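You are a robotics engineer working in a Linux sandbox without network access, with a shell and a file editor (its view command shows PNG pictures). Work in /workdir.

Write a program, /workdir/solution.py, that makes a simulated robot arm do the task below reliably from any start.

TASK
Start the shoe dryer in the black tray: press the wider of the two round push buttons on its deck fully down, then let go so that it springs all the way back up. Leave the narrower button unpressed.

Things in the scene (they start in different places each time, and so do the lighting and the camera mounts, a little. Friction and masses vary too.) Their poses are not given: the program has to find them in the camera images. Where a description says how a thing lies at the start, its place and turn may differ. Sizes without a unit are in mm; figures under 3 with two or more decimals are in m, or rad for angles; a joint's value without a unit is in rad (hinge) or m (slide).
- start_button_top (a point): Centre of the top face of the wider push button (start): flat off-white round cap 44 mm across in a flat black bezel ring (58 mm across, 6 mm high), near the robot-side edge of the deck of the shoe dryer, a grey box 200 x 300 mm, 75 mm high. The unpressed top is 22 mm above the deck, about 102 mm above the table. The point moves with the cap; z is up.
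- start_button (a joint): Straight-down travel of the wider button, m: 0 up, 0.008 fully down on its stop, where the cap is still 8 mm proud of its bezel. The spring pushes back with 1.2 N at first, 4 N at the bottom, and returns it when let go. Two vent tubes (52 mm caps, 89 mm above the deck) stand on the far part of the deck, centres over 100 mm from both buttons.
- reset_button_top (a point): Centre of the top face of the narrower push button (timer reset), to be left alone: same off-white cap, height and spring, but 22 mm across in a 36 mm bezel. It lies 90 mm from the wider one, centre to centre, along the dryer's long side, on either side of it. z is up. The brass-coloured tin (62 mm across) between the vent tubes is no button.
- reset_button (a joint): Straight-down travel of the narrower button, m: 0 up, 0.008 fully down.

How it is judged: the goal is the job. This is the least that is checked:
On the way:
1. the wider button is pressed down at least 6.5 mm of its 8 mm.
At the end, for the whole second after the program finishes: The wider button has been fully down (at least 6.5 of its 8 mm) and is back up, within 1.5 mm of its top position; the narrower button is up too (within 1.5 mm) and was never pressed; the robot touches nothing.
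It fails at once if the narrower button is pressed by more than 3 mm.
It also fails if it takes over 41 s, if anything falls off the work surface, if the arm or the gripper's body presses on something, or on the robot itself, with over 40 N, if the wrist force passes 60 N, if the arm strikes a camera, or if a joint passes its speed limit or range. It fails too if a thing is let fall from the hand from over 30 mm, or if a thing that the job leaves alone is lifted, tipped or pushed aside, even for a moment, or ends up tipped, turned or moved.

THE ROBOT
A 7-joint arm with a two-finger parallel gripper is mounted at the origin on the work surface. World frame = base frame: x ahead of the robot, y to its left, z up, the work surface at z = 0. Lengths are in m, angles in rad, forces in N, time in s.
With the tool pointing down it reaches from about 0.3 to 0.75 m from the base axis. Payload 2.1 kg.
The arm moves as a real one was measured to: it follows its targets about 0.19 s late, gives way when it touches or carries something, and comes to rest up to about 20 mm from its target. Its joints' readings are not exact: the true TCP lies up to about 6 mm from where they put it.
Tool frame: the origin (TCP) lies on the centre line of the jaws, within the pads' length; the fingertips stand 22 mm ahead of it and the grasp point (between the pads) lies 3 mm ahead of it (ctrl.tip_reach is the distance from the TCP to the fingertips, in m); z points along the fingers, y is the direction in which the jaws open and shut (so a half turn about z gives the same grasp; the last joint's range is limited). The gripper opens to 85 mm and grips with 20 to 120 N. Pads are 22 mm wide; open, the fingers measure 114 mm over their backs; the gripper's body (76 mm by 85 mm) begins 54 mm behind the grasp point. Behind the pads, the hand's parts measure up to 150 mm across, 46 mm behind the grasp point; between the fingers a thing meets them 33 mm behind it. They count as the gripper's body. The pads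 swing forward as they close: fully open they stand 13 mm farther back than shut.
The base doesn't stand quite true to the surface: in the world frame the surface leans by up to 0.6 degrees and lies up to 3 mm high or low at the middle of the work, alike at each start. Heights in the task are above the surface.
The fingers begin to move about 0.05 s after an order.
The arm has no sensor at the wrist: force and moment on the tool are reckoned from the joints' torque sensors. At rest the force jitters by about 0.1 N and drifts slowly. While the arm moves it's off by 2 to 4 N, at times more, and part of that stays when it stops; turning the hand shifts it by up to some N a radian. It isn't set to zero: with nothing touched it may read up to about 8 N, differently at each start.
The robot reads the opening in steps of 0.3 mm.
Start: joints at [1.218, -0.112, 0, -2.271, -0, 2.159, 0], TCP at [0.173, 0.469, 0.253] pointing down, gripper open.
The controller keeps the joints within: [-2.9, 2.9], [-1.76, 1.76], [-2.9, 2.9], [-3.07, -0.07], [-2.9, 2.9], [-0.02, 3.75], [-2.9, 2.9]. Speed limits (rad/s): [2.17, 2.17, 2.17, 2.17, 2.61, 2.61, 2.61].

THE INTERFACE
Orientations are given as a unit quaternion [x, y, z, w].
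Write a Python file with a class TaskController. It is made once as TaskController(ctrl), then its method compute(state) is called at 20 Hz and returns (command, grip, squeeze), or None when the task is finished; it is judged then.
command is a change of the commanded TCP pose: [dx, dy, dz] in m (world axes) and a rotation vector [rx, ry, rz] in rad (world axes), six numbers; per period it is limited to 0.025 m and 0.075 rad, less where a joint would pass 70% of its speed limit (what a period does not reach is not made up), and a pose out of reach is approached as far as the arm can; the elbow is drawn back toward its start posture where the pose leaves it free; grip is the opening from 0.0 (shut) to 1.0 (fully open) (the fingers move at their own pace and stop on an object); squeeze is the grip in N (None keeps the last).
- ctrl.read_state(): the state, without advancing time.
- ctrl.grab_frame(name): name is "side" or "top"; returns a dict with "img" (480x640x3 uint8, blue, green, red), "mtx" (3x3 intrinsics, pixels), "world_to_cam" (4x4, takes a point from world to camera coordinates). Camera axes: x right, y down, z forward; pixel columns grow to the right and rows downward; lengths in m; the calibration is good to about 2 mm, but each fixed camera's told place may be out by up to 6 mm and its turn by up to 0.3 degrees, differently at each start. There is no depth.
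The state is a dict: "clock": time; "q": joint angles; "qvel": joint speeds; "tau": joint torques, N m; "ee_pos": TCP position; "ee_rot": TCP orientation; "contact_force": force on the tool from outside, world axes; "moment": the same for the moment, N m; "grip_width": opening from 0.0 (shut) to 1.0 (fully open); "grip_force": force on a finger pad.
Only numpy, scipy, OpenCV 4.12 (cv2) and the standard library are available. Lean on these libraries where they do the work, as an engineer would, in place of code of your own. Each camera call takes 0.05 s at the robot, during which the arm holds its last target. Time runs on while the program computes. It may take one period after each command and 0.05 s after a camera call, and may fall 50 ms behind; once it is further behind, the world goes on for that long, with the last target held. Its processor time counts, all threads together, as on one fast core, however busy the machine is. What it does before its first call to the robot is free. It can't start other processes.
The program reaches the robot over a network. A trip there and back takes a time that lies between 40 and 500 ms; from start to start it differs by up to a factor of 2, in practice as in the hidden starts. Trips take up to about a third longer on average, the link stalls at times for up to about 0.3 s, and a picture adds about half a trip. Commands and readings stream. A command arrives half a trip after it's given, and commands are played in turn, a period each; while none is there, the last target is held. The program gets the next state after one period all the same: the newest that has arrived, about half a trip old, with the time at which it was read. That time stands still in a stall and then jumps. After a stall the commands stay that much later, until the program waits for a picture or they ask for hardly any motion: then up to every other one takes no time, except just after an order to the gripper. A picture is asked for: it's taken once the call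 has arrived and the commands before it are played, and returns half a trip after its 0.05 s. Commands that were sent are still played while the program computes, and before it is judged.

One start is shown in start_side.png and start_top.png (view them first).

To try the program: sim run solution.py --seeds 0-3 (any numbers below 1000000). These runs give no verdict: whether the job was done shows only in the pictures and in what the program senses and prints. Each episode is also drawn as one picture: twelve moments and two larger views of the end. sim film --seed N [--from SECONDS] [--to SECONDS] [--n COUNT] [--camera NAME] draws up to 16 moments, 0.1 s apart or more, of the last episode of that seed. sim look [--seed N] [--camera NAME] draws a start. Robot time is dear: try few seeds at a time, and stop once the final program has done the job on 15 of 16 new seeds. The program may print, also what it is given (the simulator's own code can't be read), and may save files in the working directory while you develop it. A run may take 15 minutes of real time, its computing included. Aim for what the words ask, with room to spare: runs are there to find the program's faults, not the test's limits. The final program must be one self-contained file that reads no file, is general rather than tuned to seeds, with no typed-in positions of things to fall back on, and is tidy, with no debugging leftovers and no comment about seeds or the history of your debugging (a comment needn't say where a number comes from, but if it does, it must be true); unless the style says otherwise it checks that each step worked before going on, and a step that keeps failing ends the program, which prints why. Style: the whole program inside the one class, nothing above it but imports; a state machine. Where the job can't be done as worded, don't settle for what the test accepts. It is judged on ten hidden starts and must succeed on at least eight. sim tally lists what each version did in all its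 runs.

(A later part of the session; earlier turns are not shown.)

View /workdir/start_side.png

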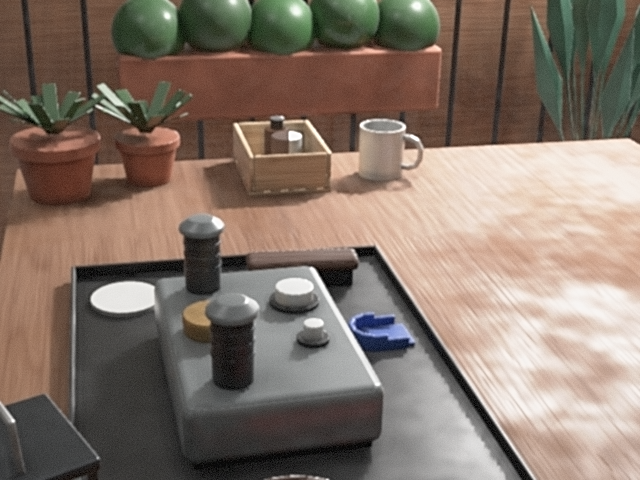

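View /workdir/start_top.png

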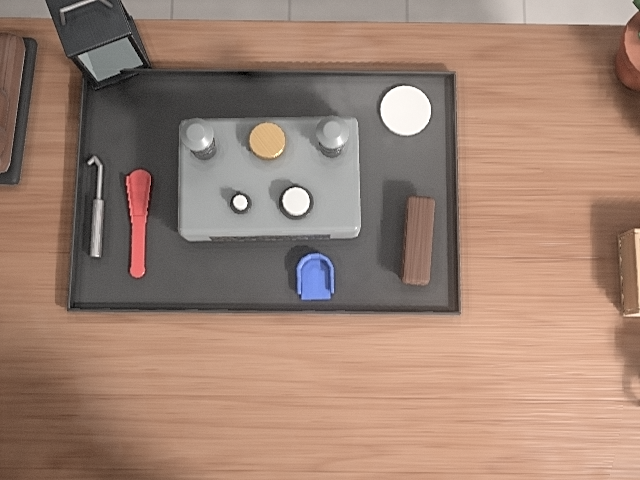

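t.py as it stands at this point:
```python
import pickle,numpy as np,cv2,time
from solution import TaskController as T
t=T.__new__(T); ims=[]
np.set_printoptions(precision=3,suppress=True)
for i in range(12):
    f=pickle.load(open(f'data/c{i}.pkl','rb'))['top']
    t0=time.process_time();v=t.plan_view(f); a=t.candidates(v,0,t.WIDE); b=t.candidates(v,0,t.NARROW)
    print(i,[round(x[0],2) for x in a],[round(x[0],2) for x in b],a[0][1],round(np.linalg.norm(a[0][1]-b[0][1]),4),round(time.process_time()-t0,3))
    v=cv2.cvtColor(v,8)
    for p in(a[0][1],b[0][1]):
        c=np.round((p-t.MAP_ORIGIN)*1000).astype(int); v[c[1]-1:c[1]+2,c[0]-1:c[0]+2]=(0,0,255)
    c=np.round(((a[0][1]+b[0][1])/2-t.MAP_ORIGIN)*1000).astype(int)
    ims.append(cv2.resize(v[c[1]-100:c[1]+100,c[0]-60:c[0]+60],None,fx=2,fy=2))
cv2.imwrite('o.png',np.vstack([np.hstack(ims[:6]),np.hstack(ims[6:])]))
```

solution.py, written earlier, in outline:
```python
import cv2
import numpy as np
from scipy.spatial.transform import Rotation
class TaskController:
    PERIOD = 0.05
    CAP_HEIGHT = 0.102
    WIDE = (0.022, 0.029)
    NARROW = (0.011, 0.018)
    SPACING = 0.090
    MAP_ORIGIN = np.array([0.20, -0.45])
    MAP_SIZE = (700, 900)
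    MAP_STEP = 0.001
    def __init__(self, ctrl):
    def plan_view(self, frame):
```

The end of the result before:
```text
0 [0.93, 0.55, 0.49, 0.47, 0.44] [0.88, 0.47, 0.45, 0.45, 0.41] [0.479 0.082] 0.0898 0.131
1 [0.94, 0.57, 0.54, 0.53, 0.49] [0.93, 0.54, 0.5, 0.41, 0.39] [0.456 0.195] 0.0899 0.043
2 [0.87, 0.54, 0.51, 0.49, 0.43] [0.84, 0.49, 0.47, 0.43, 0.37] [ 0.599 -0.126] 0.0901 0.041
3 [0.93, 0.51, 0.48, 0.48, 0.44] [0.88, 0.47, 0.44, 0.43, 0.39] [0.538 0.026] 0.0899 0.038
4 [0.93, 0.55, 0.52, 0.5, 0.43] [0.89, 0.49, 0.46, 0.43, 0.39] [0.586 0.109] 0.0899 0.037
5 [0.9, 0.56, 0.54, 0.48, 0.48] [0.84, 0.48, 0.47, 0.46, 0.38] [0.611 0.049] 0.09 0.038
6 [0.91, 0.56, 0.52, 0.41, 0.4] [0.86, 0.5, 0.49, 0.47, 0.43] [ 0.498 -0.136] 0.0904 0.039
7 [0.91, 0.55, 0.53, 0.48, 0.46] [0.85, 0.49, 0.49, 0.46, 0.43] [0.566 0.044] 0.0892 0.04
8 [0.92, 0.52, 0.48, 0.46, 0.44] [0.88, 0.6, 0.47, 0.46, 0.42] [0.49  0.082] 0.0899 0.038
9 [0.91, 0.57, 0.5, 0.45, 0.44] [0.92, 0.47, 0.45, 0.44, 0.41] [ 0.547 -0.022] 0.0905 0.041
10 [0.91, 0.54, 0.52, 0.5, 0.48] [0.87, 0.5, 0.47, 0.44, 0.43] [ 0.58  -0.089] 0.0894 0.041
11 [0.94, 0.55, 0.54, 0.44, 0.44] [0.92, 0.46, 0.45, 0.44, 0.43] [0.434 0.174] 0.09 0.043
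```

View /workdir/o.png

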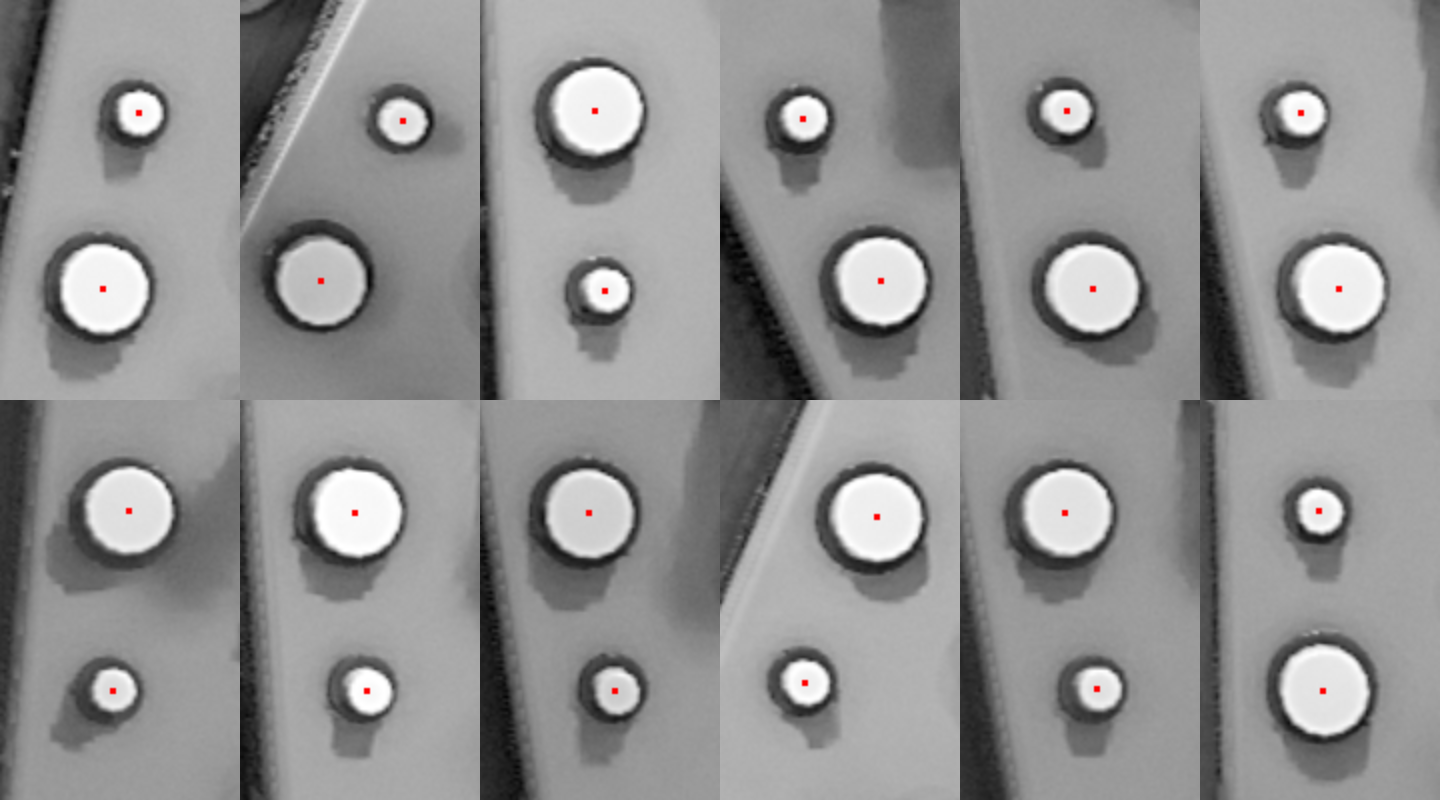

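```bash
cd /workdir; cat > probe.py <<'E'
import cv2,pickle,os
import numpy as np
from scipy.spatial.transform import Rotation as R
E
sed -n '5,$p' solution.py >> probe.py; cat >> probe.py <<'E'

    def compute(self, st):
        self.st=st
        if hasattr(self,'cmd'): self.log.append(np.r_[st['clock'],self.cmd,st['ee_pos'],st['contact_force'],st['grip_width'],st['moment']])
        c=next(self.gen,None)
        if c is None:
            pickle.dump((np.array(self.log),self.pics,self.xy),open('data/p%d.pkl'%len([f for f in os.listdir('data') if f[0]=='p']),'wb')); return None
        self.cmd=self.cmd+c[:3]
        return c,0.0,60.
    def move(self,d,T,rot=np.zeros(3),lin=False):
        n=int(T/.05); u=np.linspace(0,1,n+1); s=u if lin else u*u*(3-2*u)
        for k in np.diff(s): yield np.r_[d,rot]*k
    def wait(self,T):
        for _ in range(int(T/.05)): yield np.zeros(6)
    def run(self):
        f=self.ctrl.grab_frame('top'); self.pics=[self.ctrl.grab_frame('side')]
        v=self.plan_view(f); a=self.candidates(v,0,self.WIDE)[0][1]; b=self.candidates(v,0,self.NARROW)[0][1]
        self.xy=a
        self.cmd=self.st['ee_pos'].copy()
        d=(a-b)*np.sign((a-b)[1]); yaw=np.arctan2(d[1],d[0])-np.pi/2
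        goal=R.from_euler('xz',[np.pi,yaw])
        yield from self.move(np.r_[a,.26]-self.cmd,3,(goal*R.from_quat(self.st['ee_rot']).inv()).as_rotvec())
        yield from self.wait(1.2)
        print(np.r_[a,.26]-self.st['ee_pos'],(goal*R.from_quat(self.st['ee_rot']).inv()).as_rotvec())
        h=np.r_[a,.102+.022+.02]
        yield from self.move(h-self.st['ee_pos'],1.5)
        for i in range(2):
            yield from self.wait(1.2)
            print(h-self.st['ee_pos'])
            yield from self.move(h-self.st['ee_pos'],.4)
        yield from self.wait(1.2)
        print(h-self.st['ee_pos'])
        self.pics.append(self.ctrl.grab_frame('side'))
        f0=self.st['contact_force'][2]
        for i in range(200):
            if self.st['contact_force'][2]-f0>12: break
            yield np.array([0,0,-.0004,0,0,0])
        yield from self.wait(1.2)
        self.pics.append(self.ctrl.grab_frame('side'))
        yield from self.move([0,0,.04],5,lin=True)
        yield from self.move([0,0,.08],1)
        yield from self.wait(1.0)
        self.pics.append(self.ctrl.grab_frame('side'))
E
sim run probe.py --seeds 3-4; ls pics; python3 -c "import matplotlib"
```

```text
seed 3: ran (25.52 s)
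  peaks (forces smoothed over 0.04 s; joint_speed as a share of its limit): {'wrist_N': 14.45, 'joint_speed': 0.27}
  printed:
    [ 0.000508   -0.00277981  0.00530795] [-0.00482252  0.01650444  0.00327022]
    [ 0.00083283  0.00033492 -0.00361361]
    [ 0.00035664  0.00018382 -0.00229553]
    [1.37774102e-05 7.29865821e-05 3.12229354e-05]
seed 4: ran (25.52 s)
  peaks (forces smoothed over 0.04 s; joint_speed as a share of its limit): {'wrist_N': 13.92, 'joint_speed': 0.21}
  printed:
    [ 0.00159442 -0.00044739  0.0044494 ] [-0.00354612  0.01605613 -0.01964797]
    [ 0.00014898 -0.00100198 -0.00319049]
    [ 4.63874207e-05 -6.18028953e-06 -2.02303610e-03]
    [3.58630614e-05 3.47902820e-05 4.20444521e-05]
seed 3 drawn, picture: /workdir/pics/film_14_3.png
seed 4 drawn, picture: /workdir/pics/film_14_4.png
2 run
film_14_3.png
film_14_4.png
look_1.png
look_2.png
Traceback (most recent call last):
  File "<string>", line 1, in <module>
    import matplotlib
ModuleNotFoundError: No module named 'matplotlib'
```

View /workdir/pics/film_14_3.png

```bash
cd /workdir; cat > v.py <<'E'
import pickle,numpy as np,cv2
np.set_printoptions(precision=1,suppress=True,linewidth=150)
rows=[]
for i in range(2):
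    L,P,xy=pickle.load(open(f'data/p{i}.pkl','rb'))
    print('t cmdz | pos err xy, tipz | F')
    for r in L[(L[:,0]>9)&(L[:,0]<23)][::3]: print('%.2f'%r[0],np.r_[(r[3]-.022)*1e3,(r[4:6]-xy)*1e3,(r[6]-.022)*1e3,r[7:10]],round(r[10],3))
    p=P[0]['mtx']@P[0]['world_to_cam'][:3]@np.r_[xy,.102,1]; p=(p[:2]/p[2]).astype(int)
    rows.append(np.hstack([cv2.resize(f['img'][p[1]-70:p[1]+40,p[0]-55:p[0]+55],None,fx=4,fy=4,interpolation=2) for f in P]))
cv2.imwrite('o.png',np.vstack(rows))
E
python3 v.py
```

View /workdir/o.png

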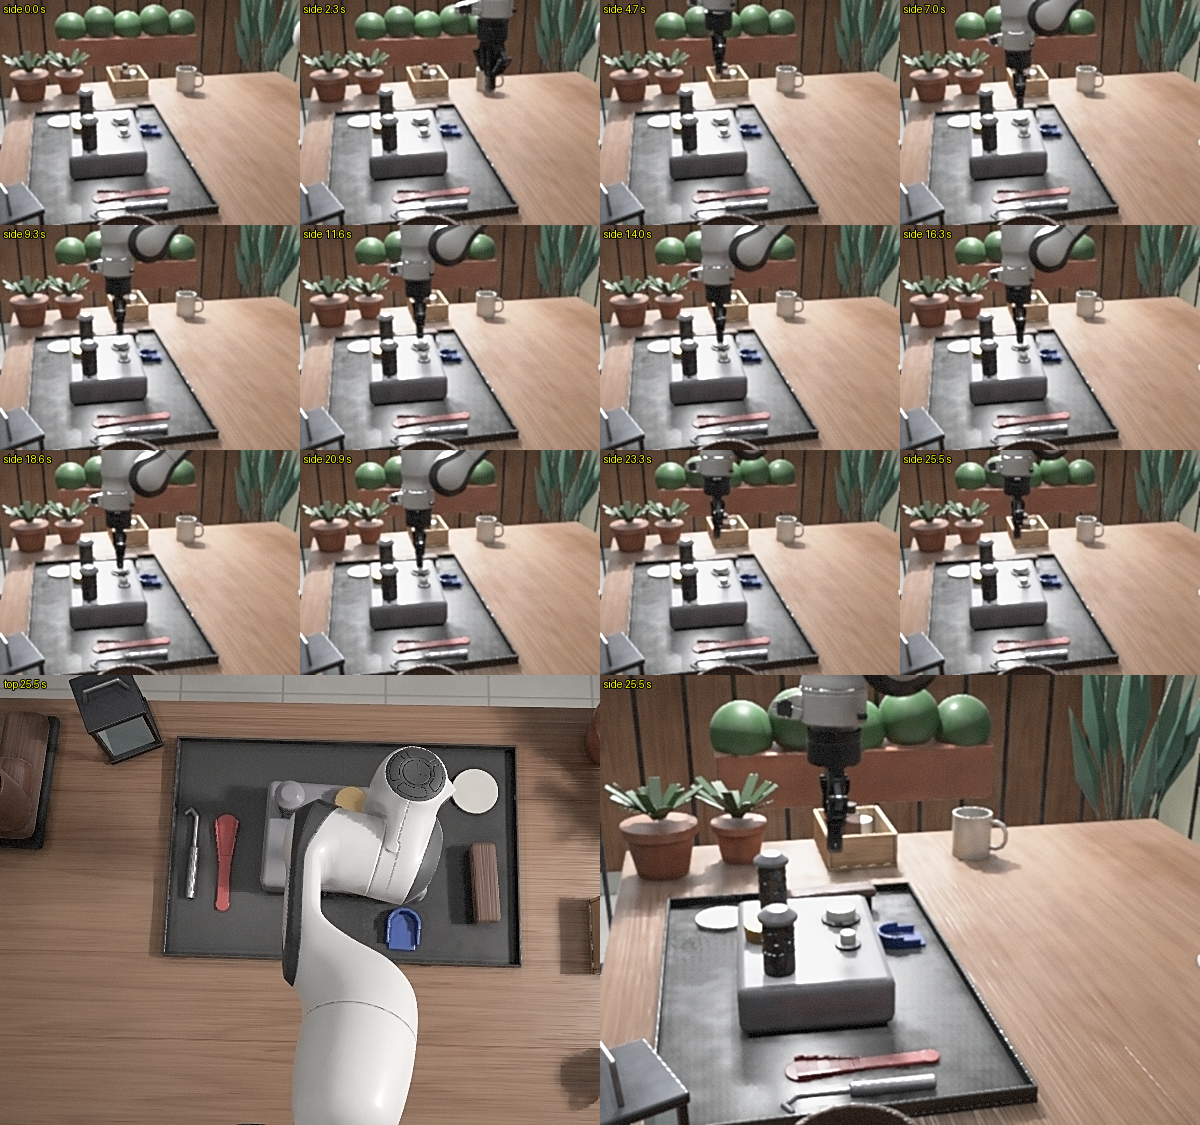

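```text
t cmdz | pos err xy, tipz | F
9.01 [121.4  -0.2  -0.2 124.    0.9  -0.8   0.7] 0.0
9.16 [121.4  -0.1  -0.1 123.1   0.4  -0.9   0.6] 0.0
9.31 [121.4  -0.   -0.  122.2   0.2  -0.8   0.8] 0.0
9.46 [121.4  -0.   -0.  122.    0.   -0.9   0.6] 0.0
9.61 [121.4  -0.   -0.1 122.    0.1  -0.9   0.7] 0.0
9.76 [121.4  -0.   -0.1 122.    0.1  -0.9   0.8] 0.0
9.90 [121.4  -0.   -0.1 122.    0.1  -0.9   0.7] 0.0
10.06 [121.4  -0.   -0.1 122.    0.1  -0.8   0.7] 0.0
10.41 [120.6  -0.   -0.1 121.9   0.1  -0.9   0.7] 0.0
10.56 [119.4   0.   -0.1 121.9   0.   -0.7   0.7] 0.0
10.71 [118.2   0.1  -0.1 121.2   0.3  -1.1   0.4] 0.0
10.86 [117.    0.1  -0.1 119.9   0.6  -0.9   1. ] 0.0
11.01 [115.8   0.1  -0.2 118.6   0.8  -0.9   0.7] 0.0
11.16 [114.6   0.1  -0.2 117.3   0.9  -1.1   0.7] 0.0
11.31 [113.4   0.2  -0.2 116.1   0.7  -1.4   0.1] 0.0
11.46 [112.2   0.2  -0.2 115.    0.5  -1.   -0. ] 0.0
11.61 [111.    0.1  -0.2 113.8   0.3  -0.9  -0. ] 0.0
11.76 [109.8   0.2  -0.2 112.6   0.2  -1.2  -0. ] 0.0
11.91 [108.6   0.2  -0.2 111.4   0.5  -0.9  -0.4] 0.0
12.06 [107.4   0.2  -0.2 110.2   0.4  -1.1   0.1] 0.0
12.21 [106.2   0.2  -0.3 109.    0.7  -0.8   0. ] 0.0
12.35 [105.    0.2  -0.3 107.8   0.9  -1.2   0.1] 0.0
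12.51 [103.8   0.2  -0.3 106.6   0.1  -0.9   1. ] -0.0
12.66 [102.6   0.2  -0.3 106.5   0.2  -0.9   1.1] -0.0
12.81 [101.4   0.2  -0.3 106.1  -0.2  -0.8   1.8] -0.0
12.96 [100.2   0.2  -0.2 105.3   0.1  -0.7   1.4] -0.0
13.11 [ 99.    0.2  -0.2 104.5  -0.1  -0.6   1.7] -0.0
13.26 [ 97.8   0.2  -0.2 103.8  -0.3  -0.9   1.9] -0.0
13.41 [ 96.6   0.2  -0.2 103.1   0.   -0.6   1.9] -0.0
13.56 [ 95.4   0.2  -0.2 102.4   0.1  -0.2   2.5] -0.0
13.71 [ 94.2   0.2  -0.2 101.6   0.3  -0.3   2.8] -0.0
13.86 [ 93.    0.2  -0.2 100.8   0.   -0.4   3.3] -0.0
14.00 [ 91.8   0.2  -0.2 100.1  -0.   -0.1   3.8] -0.0
14.16 [90.6  0.2 -0.2 99.4 -0.5  0.3  4.1] -0.0
14.31 [89.4  0.2 -0.2 98.6 -0.3 -0.   3.9] -0.0
14.46 [88.2  0.2 -0.2 98.5 -0.9 -0.   5.7] -0.0
14.61 [87.   0.2 -0.2 98.5 -1.2  0.1  6.1] -0.0
14.76 [85.8  0.2 -0.2 98.4 -1.7  0.2  6.9] -0.0
14.91 [84.6  0.2 -0.2 98.4 -2.   0.2  7.7] -0.0
15.06 [83.4  0.2 -0.2 98.4 -2.4  0.2  8.6] -0.0
15.21 [82.2  0.2 -0.2 98.3 -2.7  0.3  9.5] -0.0
15.36 [81.   0.2 -0.2 98.3 -2.9  0.4 10.4] -0.0
15.51 [79.8  0.2 -0.2 98.2 -3.1  0.4 11.1] -0.0
15.66 [78.6  0.2 -0.2 98.2 -3.4  0.4 12.1] -0.0
15.81 [77.4  0.2 -0.2 98.2 -3.5  0.5 12.9] -0.0
15.95 [77.4  0.2 -0.2 98.1 -3.8  0.5 13.8] -0.0
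16.11 [77.4  0.2 -0.2 98.1 -3.8  0.5 13.8] -0.0
16.26 [77.4  0.2 -0.2 98.1 -3.8  0.5 13.9] -0.0
16.41 [77.4  0.2 -0.2 98.1 -3.8  0.4 13.9] -0.0
16.56 [77.4  0.2 -0.2 98.1 -3.9  0.5 13.9] -0.0
16.71 [77.4  0.2 -0.2 98.1 -3.8  0.4 13.9] -0.0
16.86 [77.4  0.2 -0.2 98.1 -3.9  0.4 13.9] -0.0
17.14 [77.8  0.2 -0.2 98.1 -3.8  0.5 13.9] -0.0
17.29 [79.   0.2 -0.2 98.1 -3.8  0.5 13.9] -0.0
17.44 [80.2  0.2 -0.2 98.1 -3.9  0.5 14.1] -0.0
17.59 [81.4  0.2 -0.2 98.1 -3.9  0.6 14. ] -0.0
17.74 [82.6  0.2 -0.2 98.1 -3.9  0.6 14. ] -0.0
17.88 [83.8  0.2 -0.2 98.2 -3.7  0.6 13.4] -0.0
18.04 [85.   0.2 -0.2 98.2 -3.7  0.5 12.8] -0.0
18.18 [86.2  0.2 -0.2 98.2 -3.5  0.4 12.3] -0.0
18.34 [87.4  0.2 -0.2 98.2 -3.3  0.4 11.7] -0.0
18.49 [88.6  0.2 -0.2 98.3 -3.2  0.2 11.1] -0.0
18.64 [89.8  0.2 -0.2 98.3 -3.1  0.2 10.5] -0.0
18.79 [91.   0.2 -0.2 98.3 -3.   0.3  9.8] -0.0
18.94 [92.2  0.3 -0.2 98.4 -2.9  0.3  9.3] -0.0
19.09 [93.4  0.3 -0.2 98.4 -2.8  0.2  8.7] -0.0
19.23 [94.6  0.3 -0.2 98.4 -2.9  0.2  8.2] -0.0
19.39 [95.8  0.3 -0.2 98.5 -2.8  0.1  7.6] -0.0
19.54 [97.   0.3 -0.2 98.5 -2.7  0.   7. ] -0.0
19.69 [98.2  0.3 -0.2 98.5 -2.5 -0.   6.5] -0.0
19.84 [99.4  0.3 -0.2 98.6 -2.5  0.   5.9] -0.0
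19.99 [100.6   0.3  -0.2  98.6  -2.4   0.2   5.4] -0.0
20.14 [101.8   0.4  -0.2  98.6  -2.4   0.1   4.8] -0.0
20.28 [103.    0.4  -0.2  98.7  -2.4  -0.    4.3] -0.0
20.43 [104.2   0.4  -0.2  98.9  -3.3   0.4   3.9] -0.0
20.59 [105.4   0.7  -0.3  99.5  -2.5   0.1   3.3] -0.0
20.74 [106.6   1.   -0.3 100.5  -2.4  -0.3   3.5] -0.0
20.89 [107.8   1.3  -0.4 101.5  -1.7  -0.5   2.4] -0.0
21.04 [109.    1.6  -0.4 102.2  -1.4  -0.2   2.3] -0.0
21.19 [110.2   1.8  -0.5 102.9  -1.4  -0.4   2.1] -0.0
21.34 [111.4   2.1  -0.5 103.7  -1.1  -0.8   2. ] -0.0
21.49 [112.6   2.3  -0.6 104.5  -0.6  -1.1   1.6] -0.0
21.64 [113.8   2.6  -0.6 105.3  -0.5  -1.3   1.2] -0.0
21.79 [115.    2.8  -0.7 106.    0.   -1.1   1.6] -0.0
21.94 [116.2   3.1  -0.7 106.8   1.2  -1.3   0.6] -0.0
22.09 [117.4   3.2  -0.7 107.    1.   -1.1  -0.1] 0.0
22.24 [122.3   3.3  -0.6 107.5   1.   -1.3   0.1] 0.0
22.38 [134.7   3.9  -0.7 109.1   0.7  -1.1  -0.1] 0.0
22.54 [151.4   4.5  -0.7 116.4   0.6  -1.5  -0.7] 0.0
22.69 [169.2   5.3  -0.6 130.9   0.9  -1.   -0.1] 0.0
22.84 [184.9   5.8  -0.5 149.8   1.2  -0.4  -1.3] 0.0
22.98 [195.2   5.8  -0.4 167.6   1.7  -2.   -0.3] 0.0
t cmdz | pos err xy, tipz | F
9.03 [121.2  -0.    0.  123.9  -0.    3.3  -0.3] 0.0
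9.18 [121.2  -0.   -0.  123.5  -0.4   3.6   0.2] 0.0
9.33 [121.2  -0.1  -0.  122.6  -0.7   3.3   0.2] 0.0
9.48 [121.2  -0.1  -0.  122.   -0.7   3.2   0.6] 0.0
9.63 [121.2  -0.   -0.  122.   -0.8   3.1   0.6] 0.0
9.78 [121.2  -0.   -0.  122.   -0.8   3.1   0.6] 0.0
9.93 [121.2  -0.   -0.  122.   -0.7   3.1   0.6] 0.0
10.08 [121.2  -0.   -0.  122.   -0.8   3.2   0.5] 0.0
10.53 [120.4  -0.   -0.  121.9  -0.9   3.1   0.7] 0.0
10.68 [119.2  -0.   -0.  121.9  -0.9   3.2   0.7] 0.0
10.83 [118.   -0.   -0.  121.2  -1.1   3.    0.5] 0.0
10.98 [116.8  -0.1  -0.1 119.9  -0.9   3.8   0.6] 0.0
11.13 [115.6  -0.1  -0.1 118.5  -1.5   3.8   0.6] 0.0
11.28 [114.4  -0.   -0.1 117.3  -1.7   4.    0.8] 0.0
11.43 [113.2  -0.   -0.1 116.1  -1.8   4.2   1. ] 0.0
11.58 [112.   -0.   -0.1 115.   -1.8   4.    0.5] 0.0
11.73 [110.8  -0.   -0.1 113.8  -0.8   3.9   0.2] 0.0
11.88 [109.6  -0.   -0.1 112.6  -0.9   3.8   0.4] 0.0
12.03 [108.4  -0.   -0.1 111.4  -0.7   3.9   0.3] 0.0
12.18 [107.2  -0.   -0.1 110.2  -0.4   4.3  -0.1] 0.0
12.33 [106.    0.   -0.2 109.   -0.4   4.1   0.5] 0.0
12.48 [104.8   0.   -0.2 107.8  -0.6   4.3   0.1] 0.0
12.63 [103.6   0.   -0.2 106.8  -1.2   4.4   1.3] 0.0
12.78 [102.4   0.   -0.2 106.7  -1.3   4.2   1.7] 0.0
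12.93 [101.2   0.   -0.2 106.2  -1.7   4.2   1.9] 0.0
13.08 [100.    0.   -0.2 105.4  -1.8   4.2   2.1] 0.0
13.23 [ 98.8   0.   -0.1 104.6  -1.8   4.4   2.9] 0.0
13.38 [ 97.6   0.   -0.1 103.9  -1.6   4.5   3.3] 0.0
13.53 [ 96.4   0.   -0.1 103.1  -2.    4.4   3.1] 0.0
13.68 [ 95.2   0.   -0.1 102.4  -1.8   4.9   3.4] 0.0
13.83 [ 94.    0.   -0.1 101.6  -1.5   4.5   3.4] 0.0
13.98 [ 92.8   0.   -0.1 100.9  -1.5   4.4   3.5] 0.0
14.13 [ 91.6   0.   -0.1 100.1  -1.7   4.1   4.2] 0.0
14.28 [90.4  0.  -0.1 99.4 -1.8  4.2  3.9] 0.0
14.43 [89.2  0.  -0.1 98.8 -2.8  4.3  5.6] 0.0
14.58 [88.   0.  -0.1 98.8 -2.5  4.4  6. ] 0.0
14.73 [86.8  0.  -0.1 98.7 -2.7  4.4  6.6] 0.0
14.88 [85.6  0.  -0.1 98.7 -3.   4.4  7.5] 0.0
15.03 [84.4  0.  -0.1 98.7 -3.4  4.2  8.3] 0.0
15.18 [83.2  0.  -0.1 98.6 -3.7  4.   9.1] 0.0
15.33 [82.  -0.  -0.1 98.6 -3.9  4.   9.9] 0.0
15.48 [80.8 -0.  -0.1 98.5 -4.4  4.  10.9] 0.0
15.63 [79.6 -0.  -0.1 98.5 -4.6  4.  11.8] 0.0
15.78 [78.4 -0.  -0.1 98.5 -5.   3.9 12.8] 0.0
15.93 [78.4 -0.  -0.1 98.4 -5.3  3.9 13.6] 0.0
16.08 [78.4 -0.  -0.1 98.4 -5.3  3.9 13.7] 0.0
16.23 [78.4 -0.  -0.1 98.4 -5.4  3.9 13.6] 0.0
16.38 [78.4 -0.  -0.1 98.4 -5.4  3.9 13.6] 0.0
16.53 [78.4 -0.  -0.1 98.4 -5.4  3.9 13.7] 0.0
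16.68 [78.4 -0.  -0.1 98.4 -5.4  4.  13.7] 0.0
16.83 [78.4 -0.  -0.1 98.4 -5.4  3.9 13.7] 0.0
17.12 [78.8 -0.  -0.1 98.4 -5.5  3.9 13.8] 0.0
17.27 [80.  -0.  -0.1 98.4 -5.5  3.9 13.7] 0.0
17.42 [81.2 -0.  -0.1 98.4 -5.4  3.9 13.8] 0.0
17.57 [82.4 -0.  -0.1 98.4 -5.4  3.9 13.7] 0.0
17.72 [83.6 -0.  -0.1 98.4 -5.4  4.  13.8] 0.0
17.87 [84.8 -0.  -0.1 98.4 -5.3  4.  13.3] 0.0
18.02 [86.  -0.  -0.1 98.5 -5.1  4.  12.6] 0.0
18.17 [87.2  0.  -0.1 98.5 -5.   3.9 12.1] 0.0
18.32 [88.4  0.  -0.1 98.5 -4.9  3.8 11.4] 0.0
18.47 [89.6  0.  -0.1 98.6 -4.7  3.8 10.8] 0.0
18.62 [90.8  0.  -0.1 98.6 -4.6  3.7 10.2] 0.0
18.77 [92.   0.  -0.1 98.6 -4.6  3.8  9.7] 0.0
18.92 [93.2  0.1 -0.1 98.7 -4.5  3.7  9. ] 0.0
19.07 [94.4  0.1 -0.1 98.7 -4.4  3.7  8.5] 0.0
19.22 [95.6  0.1 -0.1 98.7 -4.3  3.7  7.8] 0.0
19.37 [96.8  0.1 -0.1 98.7 -4.2  3.7  7.2] 0.0
19.52 [98.   0.1 -0.1 98.8 -4.1  3.7  6.7] 0.0
19.67 [99.2  0.1 -0.1 98.8 -3.9  3.8  6.1] 0.0
19.82 [100.4   0.1  -0.   98.8  -3.9   3.8   5.4] 0.0
19.97 [101.6   0.1  -0.   98.9  -3.8   4.    4.9] 0.0
20.12 [102.8   0.1  -0.   98.9  -3.7   3.9   4.3] 0.0
20.27 [104.    0.2  -0.   99.2  -4.2   3.8   4.2] 0.0
20.42 [105.2   0.4  -0.   99.7  -3.9   4.    3.6] 0.0
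20.57 [106.4   0.7   0.  100.6  -3.5   3.9   3.3] 0.0
20.72 [107.6   1.    0.  101.5  -3.7   3.8   2.7] 0.0
20.87 [108.8   1.3   0.  102.2  -3.7   3.4   2.5] 0.0
21.02 [110.    1.5   0.1 103.   -4.4   3.8   1.9] 0.0
21.17 [111.2   1.8   0.1 103.7  -4.8   3.8   2.1] 0.0
21.32 [112.4   2.    0.1 104.5  -4.3   3.3   1.8] 0.0
21.47 [113.6   2.3   0.1 105.3  -3.6   3.8   1.2] 0.0
21.62 [114.8   2.5   0.2 106.   -3.7   4.2   1. ] 0.0
21.77 [116.    2.8   0.2 106.8  -3.2   4.1   1.4] 0.0
21.92 [117.2   2.9   0.3 107.2  -2.2   4.1   0.4] 0.0
22.07 [118.4   3.    0.4 107.4  -1.9   4.3   0.2] 0.0
22.22 [123.3   3.3   0.4 108.3  -1.6   4.3   0.1] 0.0
22.37 [135.7   3.9   0.5 110.1  -1.3   4.6  -0.5] 0.0
22.52 [152.5   4.3   0.6 116.4  -1.4   3.4  -1.6] 0.0
22.67 [170.3   5.    0.9 130.   -1.3   3.6  -1.7] 0.0
22.82 [185.9   5.4   1.2 148.7  -0.6   3.6  -1. ] 0.0
22.97 [196.2   5.4   1.3 167.7  -1.2   2.9  -1.1] 0.0
```

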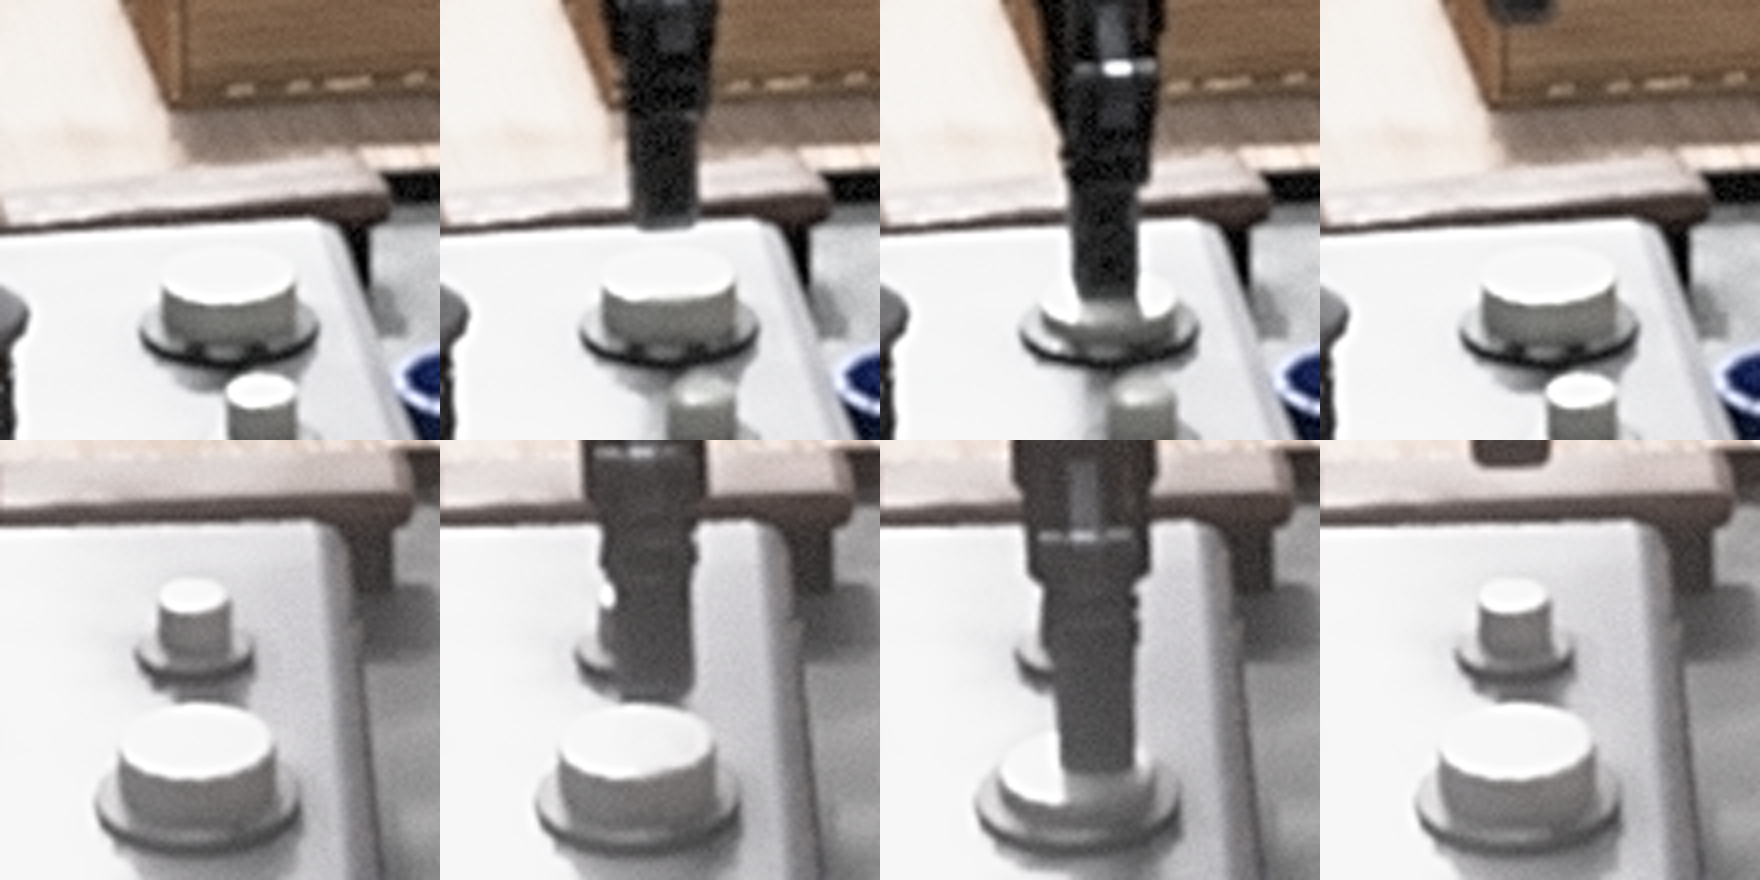

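```bash
cd /workdir; cat > solution.py <<'E'
from collections import deque
from itertools import product

import cv2
import numpy as np
from scipy.spatial.transform import Rotation


class TaskController:
    """Presses the shoe dryer's wider button with the shut fingertips and lets it spring back.

    States: locate -> approach -> align -> press -> hold -> release -> retreat -> finish.
    A state may queue a motion; the next state runs once that is played and the arm is at rest.
    The press and the return are checked by how far above the stop the spring is felt.
    Units are m, rad, N and s.
    """

    PERIOD = 0.05
    DEADLINE = 36.0  # leaves time to retreat

    # The buttons
    CAP_HEIGHT = 0.102
    WIDE_RADII = (0.022, 0.029)  # cap, bezel
    NARROW_RADII = (0.011, 0.018)
    SPACING = 0.090
    TRAVEL = 0.008
    SPRING_FORCES = (4.0, 1.2)  # fully down, fully up
    TRAVEL_TOLERANCE = 0.0015

    # The plan view: the top picture projected on the plane of the caps
    PLAN_ORIGIN = np.array([0.20, -0.45])
    PLAN_SIZE = (700, 900)
    PLAN_STEP = 0.001
    MIN_MATCH = 0.65
    SPACING_TOLERANCE = 0.006

    # Motion; heights are those of the fingertips
    CLEAR_HEIGHT = 0.24  # well above the vent tubes
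    HOVER_HEIGHT = CAP_HEIGHT + 0.024
    LOWEST_HEIGHT = CAP_HEIGHT - TRAVEL - 0.014
    MOVE_SPEED = 0.2
    TURN_SPEED = 0.7
    STROKE_SPEED = 0.008
    SETTLE_TIME = 0.9  # covers the link's delay and the arm's lag
    ALIGN_TOLERANCE = np.array([0.002, 0.002, 0.005])
    MAX_STROKE = 0.085  # of the target, which runs ahead of the yielding arm
    RELEASE_RISE = TRAVEL + 0.008

    SQUEEZE = 20.0
    PRESS_FORCE = 10.0  # above the spring's force plus the error of the force reading
    COLLISION_FORCE = 25.0

    MAX_TRIES = {"locate": 4, "align": 5, "press": 2}

    def __init__(self, ctrl):
        self.ctrl = ctrl
        self.step = self.locate
        self.queue = deque()
        self.must_settle = False
        self.history = []  # rows of clock, fingertip x, y, z, upward force
        self.tries = dict.fromkeys(self.MAX_TRIES, 0)
        self.grip = 1.0
        self.failure = None
        self.state = ctrl.read_state()
        self.force_zero = np.array(self.state["contact_force"])
        self.tip = None
        self.button = None
        self.stroke_start = 0
        self.stroke_length = 0.0
        self.stop_height = None
        self.felt_travel = 0.0

    def compute(self, state):
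        self.observe(state)
        self.supervise()
        if not self.queue and (not self.must_settle or self.at_rest()):
            self.must_settle = False
            if self.step is None:
                return None
            self.step = self.step()
        command = self.queue.popleft() if self.queue else np.zeros(6)
        return command, self.grip, self.SQUEEZE

    # States: each returns the next one

    def locate(self):
        """Find the buttons, then carry the shut hand over the wider one."""
        buttons = self.find_buttons(self.ctrl.grab_frame("top"))
        if buttons is None:
            if self.tried_out("locate"):
                self.failure = "the two buttons were not found in the top picture"
                return self.finish
            self.wait(0.3)
            return self.locate
        self.button, narrow = buttons
        # The hand is widest along its jaw axis: laid along the buttons' row it clears the tubes.
        row = self.button - narrow
        yaw = np.arctan2(row[1], row[0]) % np.pi - np.pi / 2
        pointing_down = Rotation.from_euler("xz", [np.pi, yaw])
        turn = pointing_down * Rotation.from_quat(self.state["ee_rot"]).inv()
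        self.grip = 0.0
        self.move(self.offset_to(self.CLEAR_HEIGHT), turn.as_rotvec())
        return self.approach

    def approach(self):
        """Come down to just above the cap."""
        if self.state["grip_width"] > 0.05:
            return self.give_up("the fingers did not shut")
        offset = self.offset_to(self.HOVER_HEIGHT)
        if np.linalg.norm(offset[:2]) > 0.03:
            return self.give_up("the arm did not get over the button")
        self.move(offset)
        return self.align

    def align(self):
        """Take out the error with which the arm comes to rest."""
        offset = self.offset_to(self.HOVER_HEIGHT)
        if np.all(np.abs(offset) < self.ALIGN_TOLERANCE):
            self.tries["align"] = 0
            self.force_zero = np.array(self.state["contact_force"])
            self.begin_stroke()
            return self.press
        if self.tried_out("align"):
            return self.give_up("the fingertips could not be centred over the button")
        self.move(offset)
        return self.align

    def press(self):
        """Creep down until the force is more than the spring alone can give."""
        if self.force()[2] > self.PRESS_FORCE:
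            self.wait(self.SETTLE_TIME)
            return self.hold
        if self.tip[2] < self.LOWEST_HEIGHT or self.stroke_length > self.MAX_STROKE:
            return self.give_up("no stop was met where the button should be")
        self.creep(-1)
        return self.press

    def hold(self):
        """With the cap on its stop, measure how far it went down."""
        self.stop_height = self.tip[2]
        self.felt_travel = self.spring_reach()
        self.begin_stroke()
        return self.release

    def release(self):
        """Creep up off the cap, then judge the press and the return."""
        if self.tip[2] < self.stop_height + self.RELEASE_RISE:
            if self.stroke_length > self.MAX_STROKE:
                return self.give_up("the fingertips did not rise off the button")
            self.creep(+1)
            return self.release
        felt_return = self.spring_reach()
        report = f"felt {self.felt_travel * 1e3:.1f} mm down and {felt_return * 1e3:.1f} mm back up"
        if min(self.felt_travel, felt_return) >= self.TRAVEL - self.TRAVEL_TOLERANCE:
            print(f"Start button: {report}.")
            return self.retreat
        if self.tried_out("press"):
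            return self.give_up(f"the button's full travel was not confirmed ({report})")
        print(f"Pressing again: {report}.")
        self.wait(self.SETTLE_TIME)
        return self.align

    def retreat(self):
        """Lift the hand straight up, clear of the dryer."""
        self.move([0.0, 0.0, max(self.CLEAR_HEIGHT - self.tip[2], 0.0)])
        return self.open_hand

    def open_hand(self):
        """Check that the hand is clear, and leave it open as it was at the start."""
        if self.tip[2] > self.CLEAR_HEIGHT - 0.05:
            self.grip = 1.0
            self.wait(0.5)
        elif self.failure is None:
            self.failure = "the hand did not lift clear of the dryer"
        return self.finish

    def finish(self):
        print(f"Stopped: {self.failure}." if self.failure else "Done: pressed and released.")
        return None

    # Supervision

    def supervise(self):
        """Break off on a collision or when time runs out, unless already on the way out."""
        if self.failure or self.step in (self.retreat, self.open_hand, self.finish, None):
            return
        if np.linalg.norm(self.force()) > self.COLLISION_FORCE:
            self.step = self.give_up("the hand met an unexpected force")
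        elif self.state["clock"] > self.DEADLINE:
            self.step = self.give_up("time ran out")

    def give_up(self, reason):
        self.failure = reason
        self.queue.clear()
        self.must_settle = False
        return self.retreat

    def tried_out(self, name):
        """Count a failed try; true once there are none left."""
        self.tries[name] += 1
        return self.tries[name] >= self.MAX_TRIES[name]

    # Motion

    def offset_to(self, height):
        """From the fingertips to the point at this height over the wider button."""
        return np.append(self.button, height) - self.tip

    def move(self, shift, turn=(0.0, 0.0, 0.0)):
        """Queue a smooth change of the target pose and a pause after it."""
        duration = 0.5 + max(np.linalg.norm(shift) / self.MOVE_SPEED,
                             np.linalg.norm(turn) / self.TURN_SPEED)
        phase = np.linspace(0.0, np.pi, round(duration / self.PERIOD) + 1)
        self.queue.extend(np.outer(np.diff(-np.cos(phase) / 2), np.concatenate([shift, turn])))
        self.wait(self.SETTLE_TIME)

    def wait(self, duration):
        self.queue.extend(np.zeros((round(duration / self.PERIOD), 6)))
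        self.must_settle = True

    def begin_stroke(self):
        self.stroke_start = len(self.history)
        self.stroke_length = 0.0

    def creep(self, direction):
        distance = self.STROKE_SPEED * self.PERIOD
        self.stroke_length += distance
        self.queue.append(np.array([0.0, 0.0, direction * distance, 0.0, 0.0, 0.0]))

    # Sensing

    def observe(self, state):
        self.state = state
        reach = Rotation.from_quat(state["ee_rot"]).apply([0.0, 0.0, self.ctrl.tip_reach])
        self.tip = state["ee_pos"] + reach
        if not self.history or state["clock"] > self.history[-1][0]:
            self.history.append([state["clock"], *self.tip, state["contact_force"][2]])

    def force(self):
        return self.state["contact_force"] - self.force_zero

    def at_rest(self):
        """True if the fingertips stayed within half a millimetre over the last few readings."""
        return np.ptp(np.array(self.history[-5:])[:, 1:4], axis=0).max() < 0.0005

    def spring_reach(self):
        """Height above the stop up to which the spring pushed on the fingers in this stroke.

        Fits the force readings with the known spring, cut off at that height, plus a sensor bias.
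        """
        stroke = np.array(self.history[self.stroke_start:])
        height, force = stroke[:, 3] - self.stop_height, stroke[:, 4]
        off_stop = (height > 0.0015) & (height < self.RELEASE_RISE)
        if off_stop.sum() < 8:
            return 0.0
        height, force = height[off_stop], force[off_stop]
        spring = np.interp(height, [0.0, self.TRAVEL], self.SPRING_FORCES)
        reaches = np.arange(0.0, self.TRAVEL + 0.003, 0.0001)
        misfit = np.var(force - spring * (height < reaches[:, None]), axis=1)
        return reaches[misfit == misfit.min()].mean()

    def find_buttons(self, frame):
        """The x, y of the wider and of the narrower cap, or None if no such pair is seen."""
        plan = self.plan_view(frame)
        pairs = [(wide_match + narrow_match, wide, narrow)
                 for (wide_match, wide), (narrow_match, narrow)
                 in product(self.find_caps(plan, self.WIDE_RADII),
                            self.find_caps(plan, self.NARROW_RADII))
                 if abs(np.linalg.norm(wide - narrow) - self.SPACING) < self.SPACING_TOLERANCE]
        return max(pairs, key=lambda pair: pair[0])[1:] if pairs else None

    def plan_view(self, frame):
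        """The picture's whiteness on the caps' plane; columns run along x and rows along y."""
        cell_to_world = np.array([[self.PLAN_STEP, 0.0, self.PLAN_ORIGIN[0]],
                                  [0.0, self.PLAN_STEP, self.PLAN_ORIGIN[1]],
                                  [0.0, 0.0, self.CAP_HEIGHT],
                                  [0.0, 0.0, 1.0]])
        cell_to_pixel = frame["mtx"] @ frame["world_to_cam"][:3] @ cell_to_world
        return cv2.warpPerspective(frame["img"].min(axis=2), cell_to_pixel, self.PLAN_SIZE,
                                   flags=cv2.INTER_LINEAR | cv2.WARP_INVERSE_MAP)

    def find_caps(self, plan, radii):
        """Match score and x, y of the places that look like a white cap in a black ring on grey."""
        cap, bezel = np.array(radii) / self.PLAN_STEP
        half = round(bezel) + 6
        radius = np.hypot(*np.mgrid[-half:half + 1, -half:half + 1])
        template = np.select([radius < cap, radius < bezel], [230, 40], 130).astype(np.uint8)
        template = cv2.GaussianBlur(template, (0, 0), 1.5)
        match = cv2.matchTemplate(plan, template, cv2.TM_CCOEFF_NORMED)
        peaks = (match == cv2.dilate(match, np.ones((half, half)))) & (match > self.MIN_MATCH)
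        return [(match[row, col], self.PLAN_ORIGIN + (np.array([col, row]) + half) * self.PLAN_STEP)
                for row, col in np.argwhere(peaks)]
E
cat > t.py <<'E'
import pickle,numpy as np
from solution import TaskController as T
t=T.__new__(T)
for i in range(12): print(t.find_buttons(pickle.load(open(f'data/c{i}.pkl','rb'))['top']))
for i in range(2):
    L=pickle.load(open(f'data/p{i}.pkl','rb'))[0]; H=L[:,[0,4,5,6,9]]; k=H[:,3].argmin()
    t.stop_height=H[k,3]; t.stroke_start=0
    for h in(H[(H[:,0]>10)&(H[:,0]<17)],H[(H[:,0]>17)]): t.history=h; print(t.spring_reach())
E
python3 t.py
# development wrapper: same controller, plus logging and side pictures
cat > mkdev.sh <<'X'
cp solution.py dev.py; cat >> dev.py <<'E'

import pickle,os
Base=TaskController
class TaskController(Base):
    def hold(s):
        s.pics.append(s.ctrl.grab_frame('side')); s.k=len(s.history); return Base.hold(s)
    def locate(s):
        s.pics=[s.ctrl.grab_frame('side')]; return Base.locate(s)
    def align(s):
        print('align',round(s.state['clock'],1),np.round(s.offset_to(s.HOVER_HEIGHT)*1e3,1)); return Base.align(s)
    def finish(s):
        s.pics.append(s.ctrl.grab_frame('side')); print('stop',s.stop_height,s.button)
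        pickle.dump((np.array(s.history),s.pics,s.button,s.stop_height,s.k),open('data/d%d.pkl'%len([f for f in os.listdir('data') if f[0]=='d']),'wb'))
        return Base.finish(s)
E
X
sh mkdev.sh; sim run dev.py --seeds 0-2; sim run dev.py --seeds 9-11
```

```text
(array([0.479, 0.082]), array([ 0.497, -0.006]))
(array([0.456, 0.195]), array([0.497, 0.115]))
(array([ 0.599, -0.126]), array([ 0.604, -0.036]))
(array([0.538, 0.026]), array([ 0.499, -0.055]))
(array([0.586, 0.109]), array([0.573, 0.02 ]))
(array([0.611, 0.049]), array([ 0.592, -0.039]))
(array([ 0.498, -0.136]), array([ 0.49 , -0.046]))
(array([0.566, 0.044]), array([0.572, 0.133]))
(array([0.49 , 0.082]), array([0.503, 0.171]))
(array([ 0.547, -0.022]), array([0.511, 0.061]))
(array([ 0.58 , -0.089]), array([ 0.596, -0.001]))
(array([0.434, 0.174]), array([0.432, 0.084]))
0.008700000000000001
0.00875
0.008450000000000001
0.008700000000000001
seed 0: ran (22.79 s)
  peaks (forces smoothed over 0.04 s; joint_speed as a share of its limit): {'wrist_N': 13.08, 'joint_speed': 0.18}
  printed:
    align 6.1 [-1.5  0.1 -1.7]
    Start button: felt 8.4 mm down and 8.3 mm back up.
    stop 0.09693559849686517 [0.479 0.082]
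    Done: pressed and released.
seed 1: ran (22.11 s)
  peaks (forces smoothed over 0.04 s; joint_speed as a share of its limit): {'wrist_N': 12.54, 'joint_speed': 0.18}
  printed:
    align 5.7 [-1.4  0.2 -1.6]
    Start button: felt 8.6 mm down and 8.4 mm back up.
    stop 0.09701563698962218 [0.456 0.195]
    Done: pressed and released.
seed 2: ran (23.59 s)
  peaks (forces smoothed over 0.04 s; joint_speed as a share of its limit): {'wrist_N': 12.98, 'joint_speed': 0.2}
  printed:
    align 6.5 [ 0.4 -0.4 -1.7]
    Start button: felt 10.9 mm down and 9.5 mm back up.
    stop 0.09750372458207097 [0.538 0.026]
    Done: pressed and released.
seed 0 drawn, picture: /workdir/pics/film_17_0.png
seed 1 drawn, picture: /workdir/pics/film_17_1.png
seed 2 drawn, picture: /workdir/pics/film_17_2.png
3 run
seed 9: ran (23.57 s)
  peaks (forces smoothed over 0.04 s; joint_speed as a share of its limit): {'wrist_N': 12.25, 'joint_speed': 0.18}
  printed:
    align 6.7 [ 0.3 -0.1 -1.4]
    Start button: felt 8.5 mm down and 8.7 mm back up.
    stop 0.09757578794100542 [ 0.547 -0.022]
    Done: pressed and released.
seed 10: ran (24.05 s)
  peaks (forces smoothed over 0.04 s; joint_speed as a share of its limit): {'wrist_N': 12.66, 'joint_speed': 0.2}
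  printed:
    align 7.0 [ 0.4  0.5 -1.4]
    Start button: felt 8.1 mm down and 8.6 mm back up.
    stop 0.09797723734401115 [ 0.58  -0.089]
    Done: pressed and released.
seed 11: ran (22.09 s)
  peaks (forces smoothed over 0.04 s; joint_speed as a share of its limit): {'wrist_N': 12.11, 'joint_speed': 0.18}
  printed:
    align 5.8 [-1.8 -0.1 -1.9]
    Start button: felt 8.3 mm down and 8.3 mm back up.
    stop 0.0967559855564846 [0.434 0.174]
    Done: pressed and released.
seed 9 drawn, picture: /workdir/pics/film_20_9.png
seed 10 drawn, picture: /workdir/pics/film_20_10.png
seed 11 drawn, picture: /workdir/pics/film_20_11.png
3 run
```

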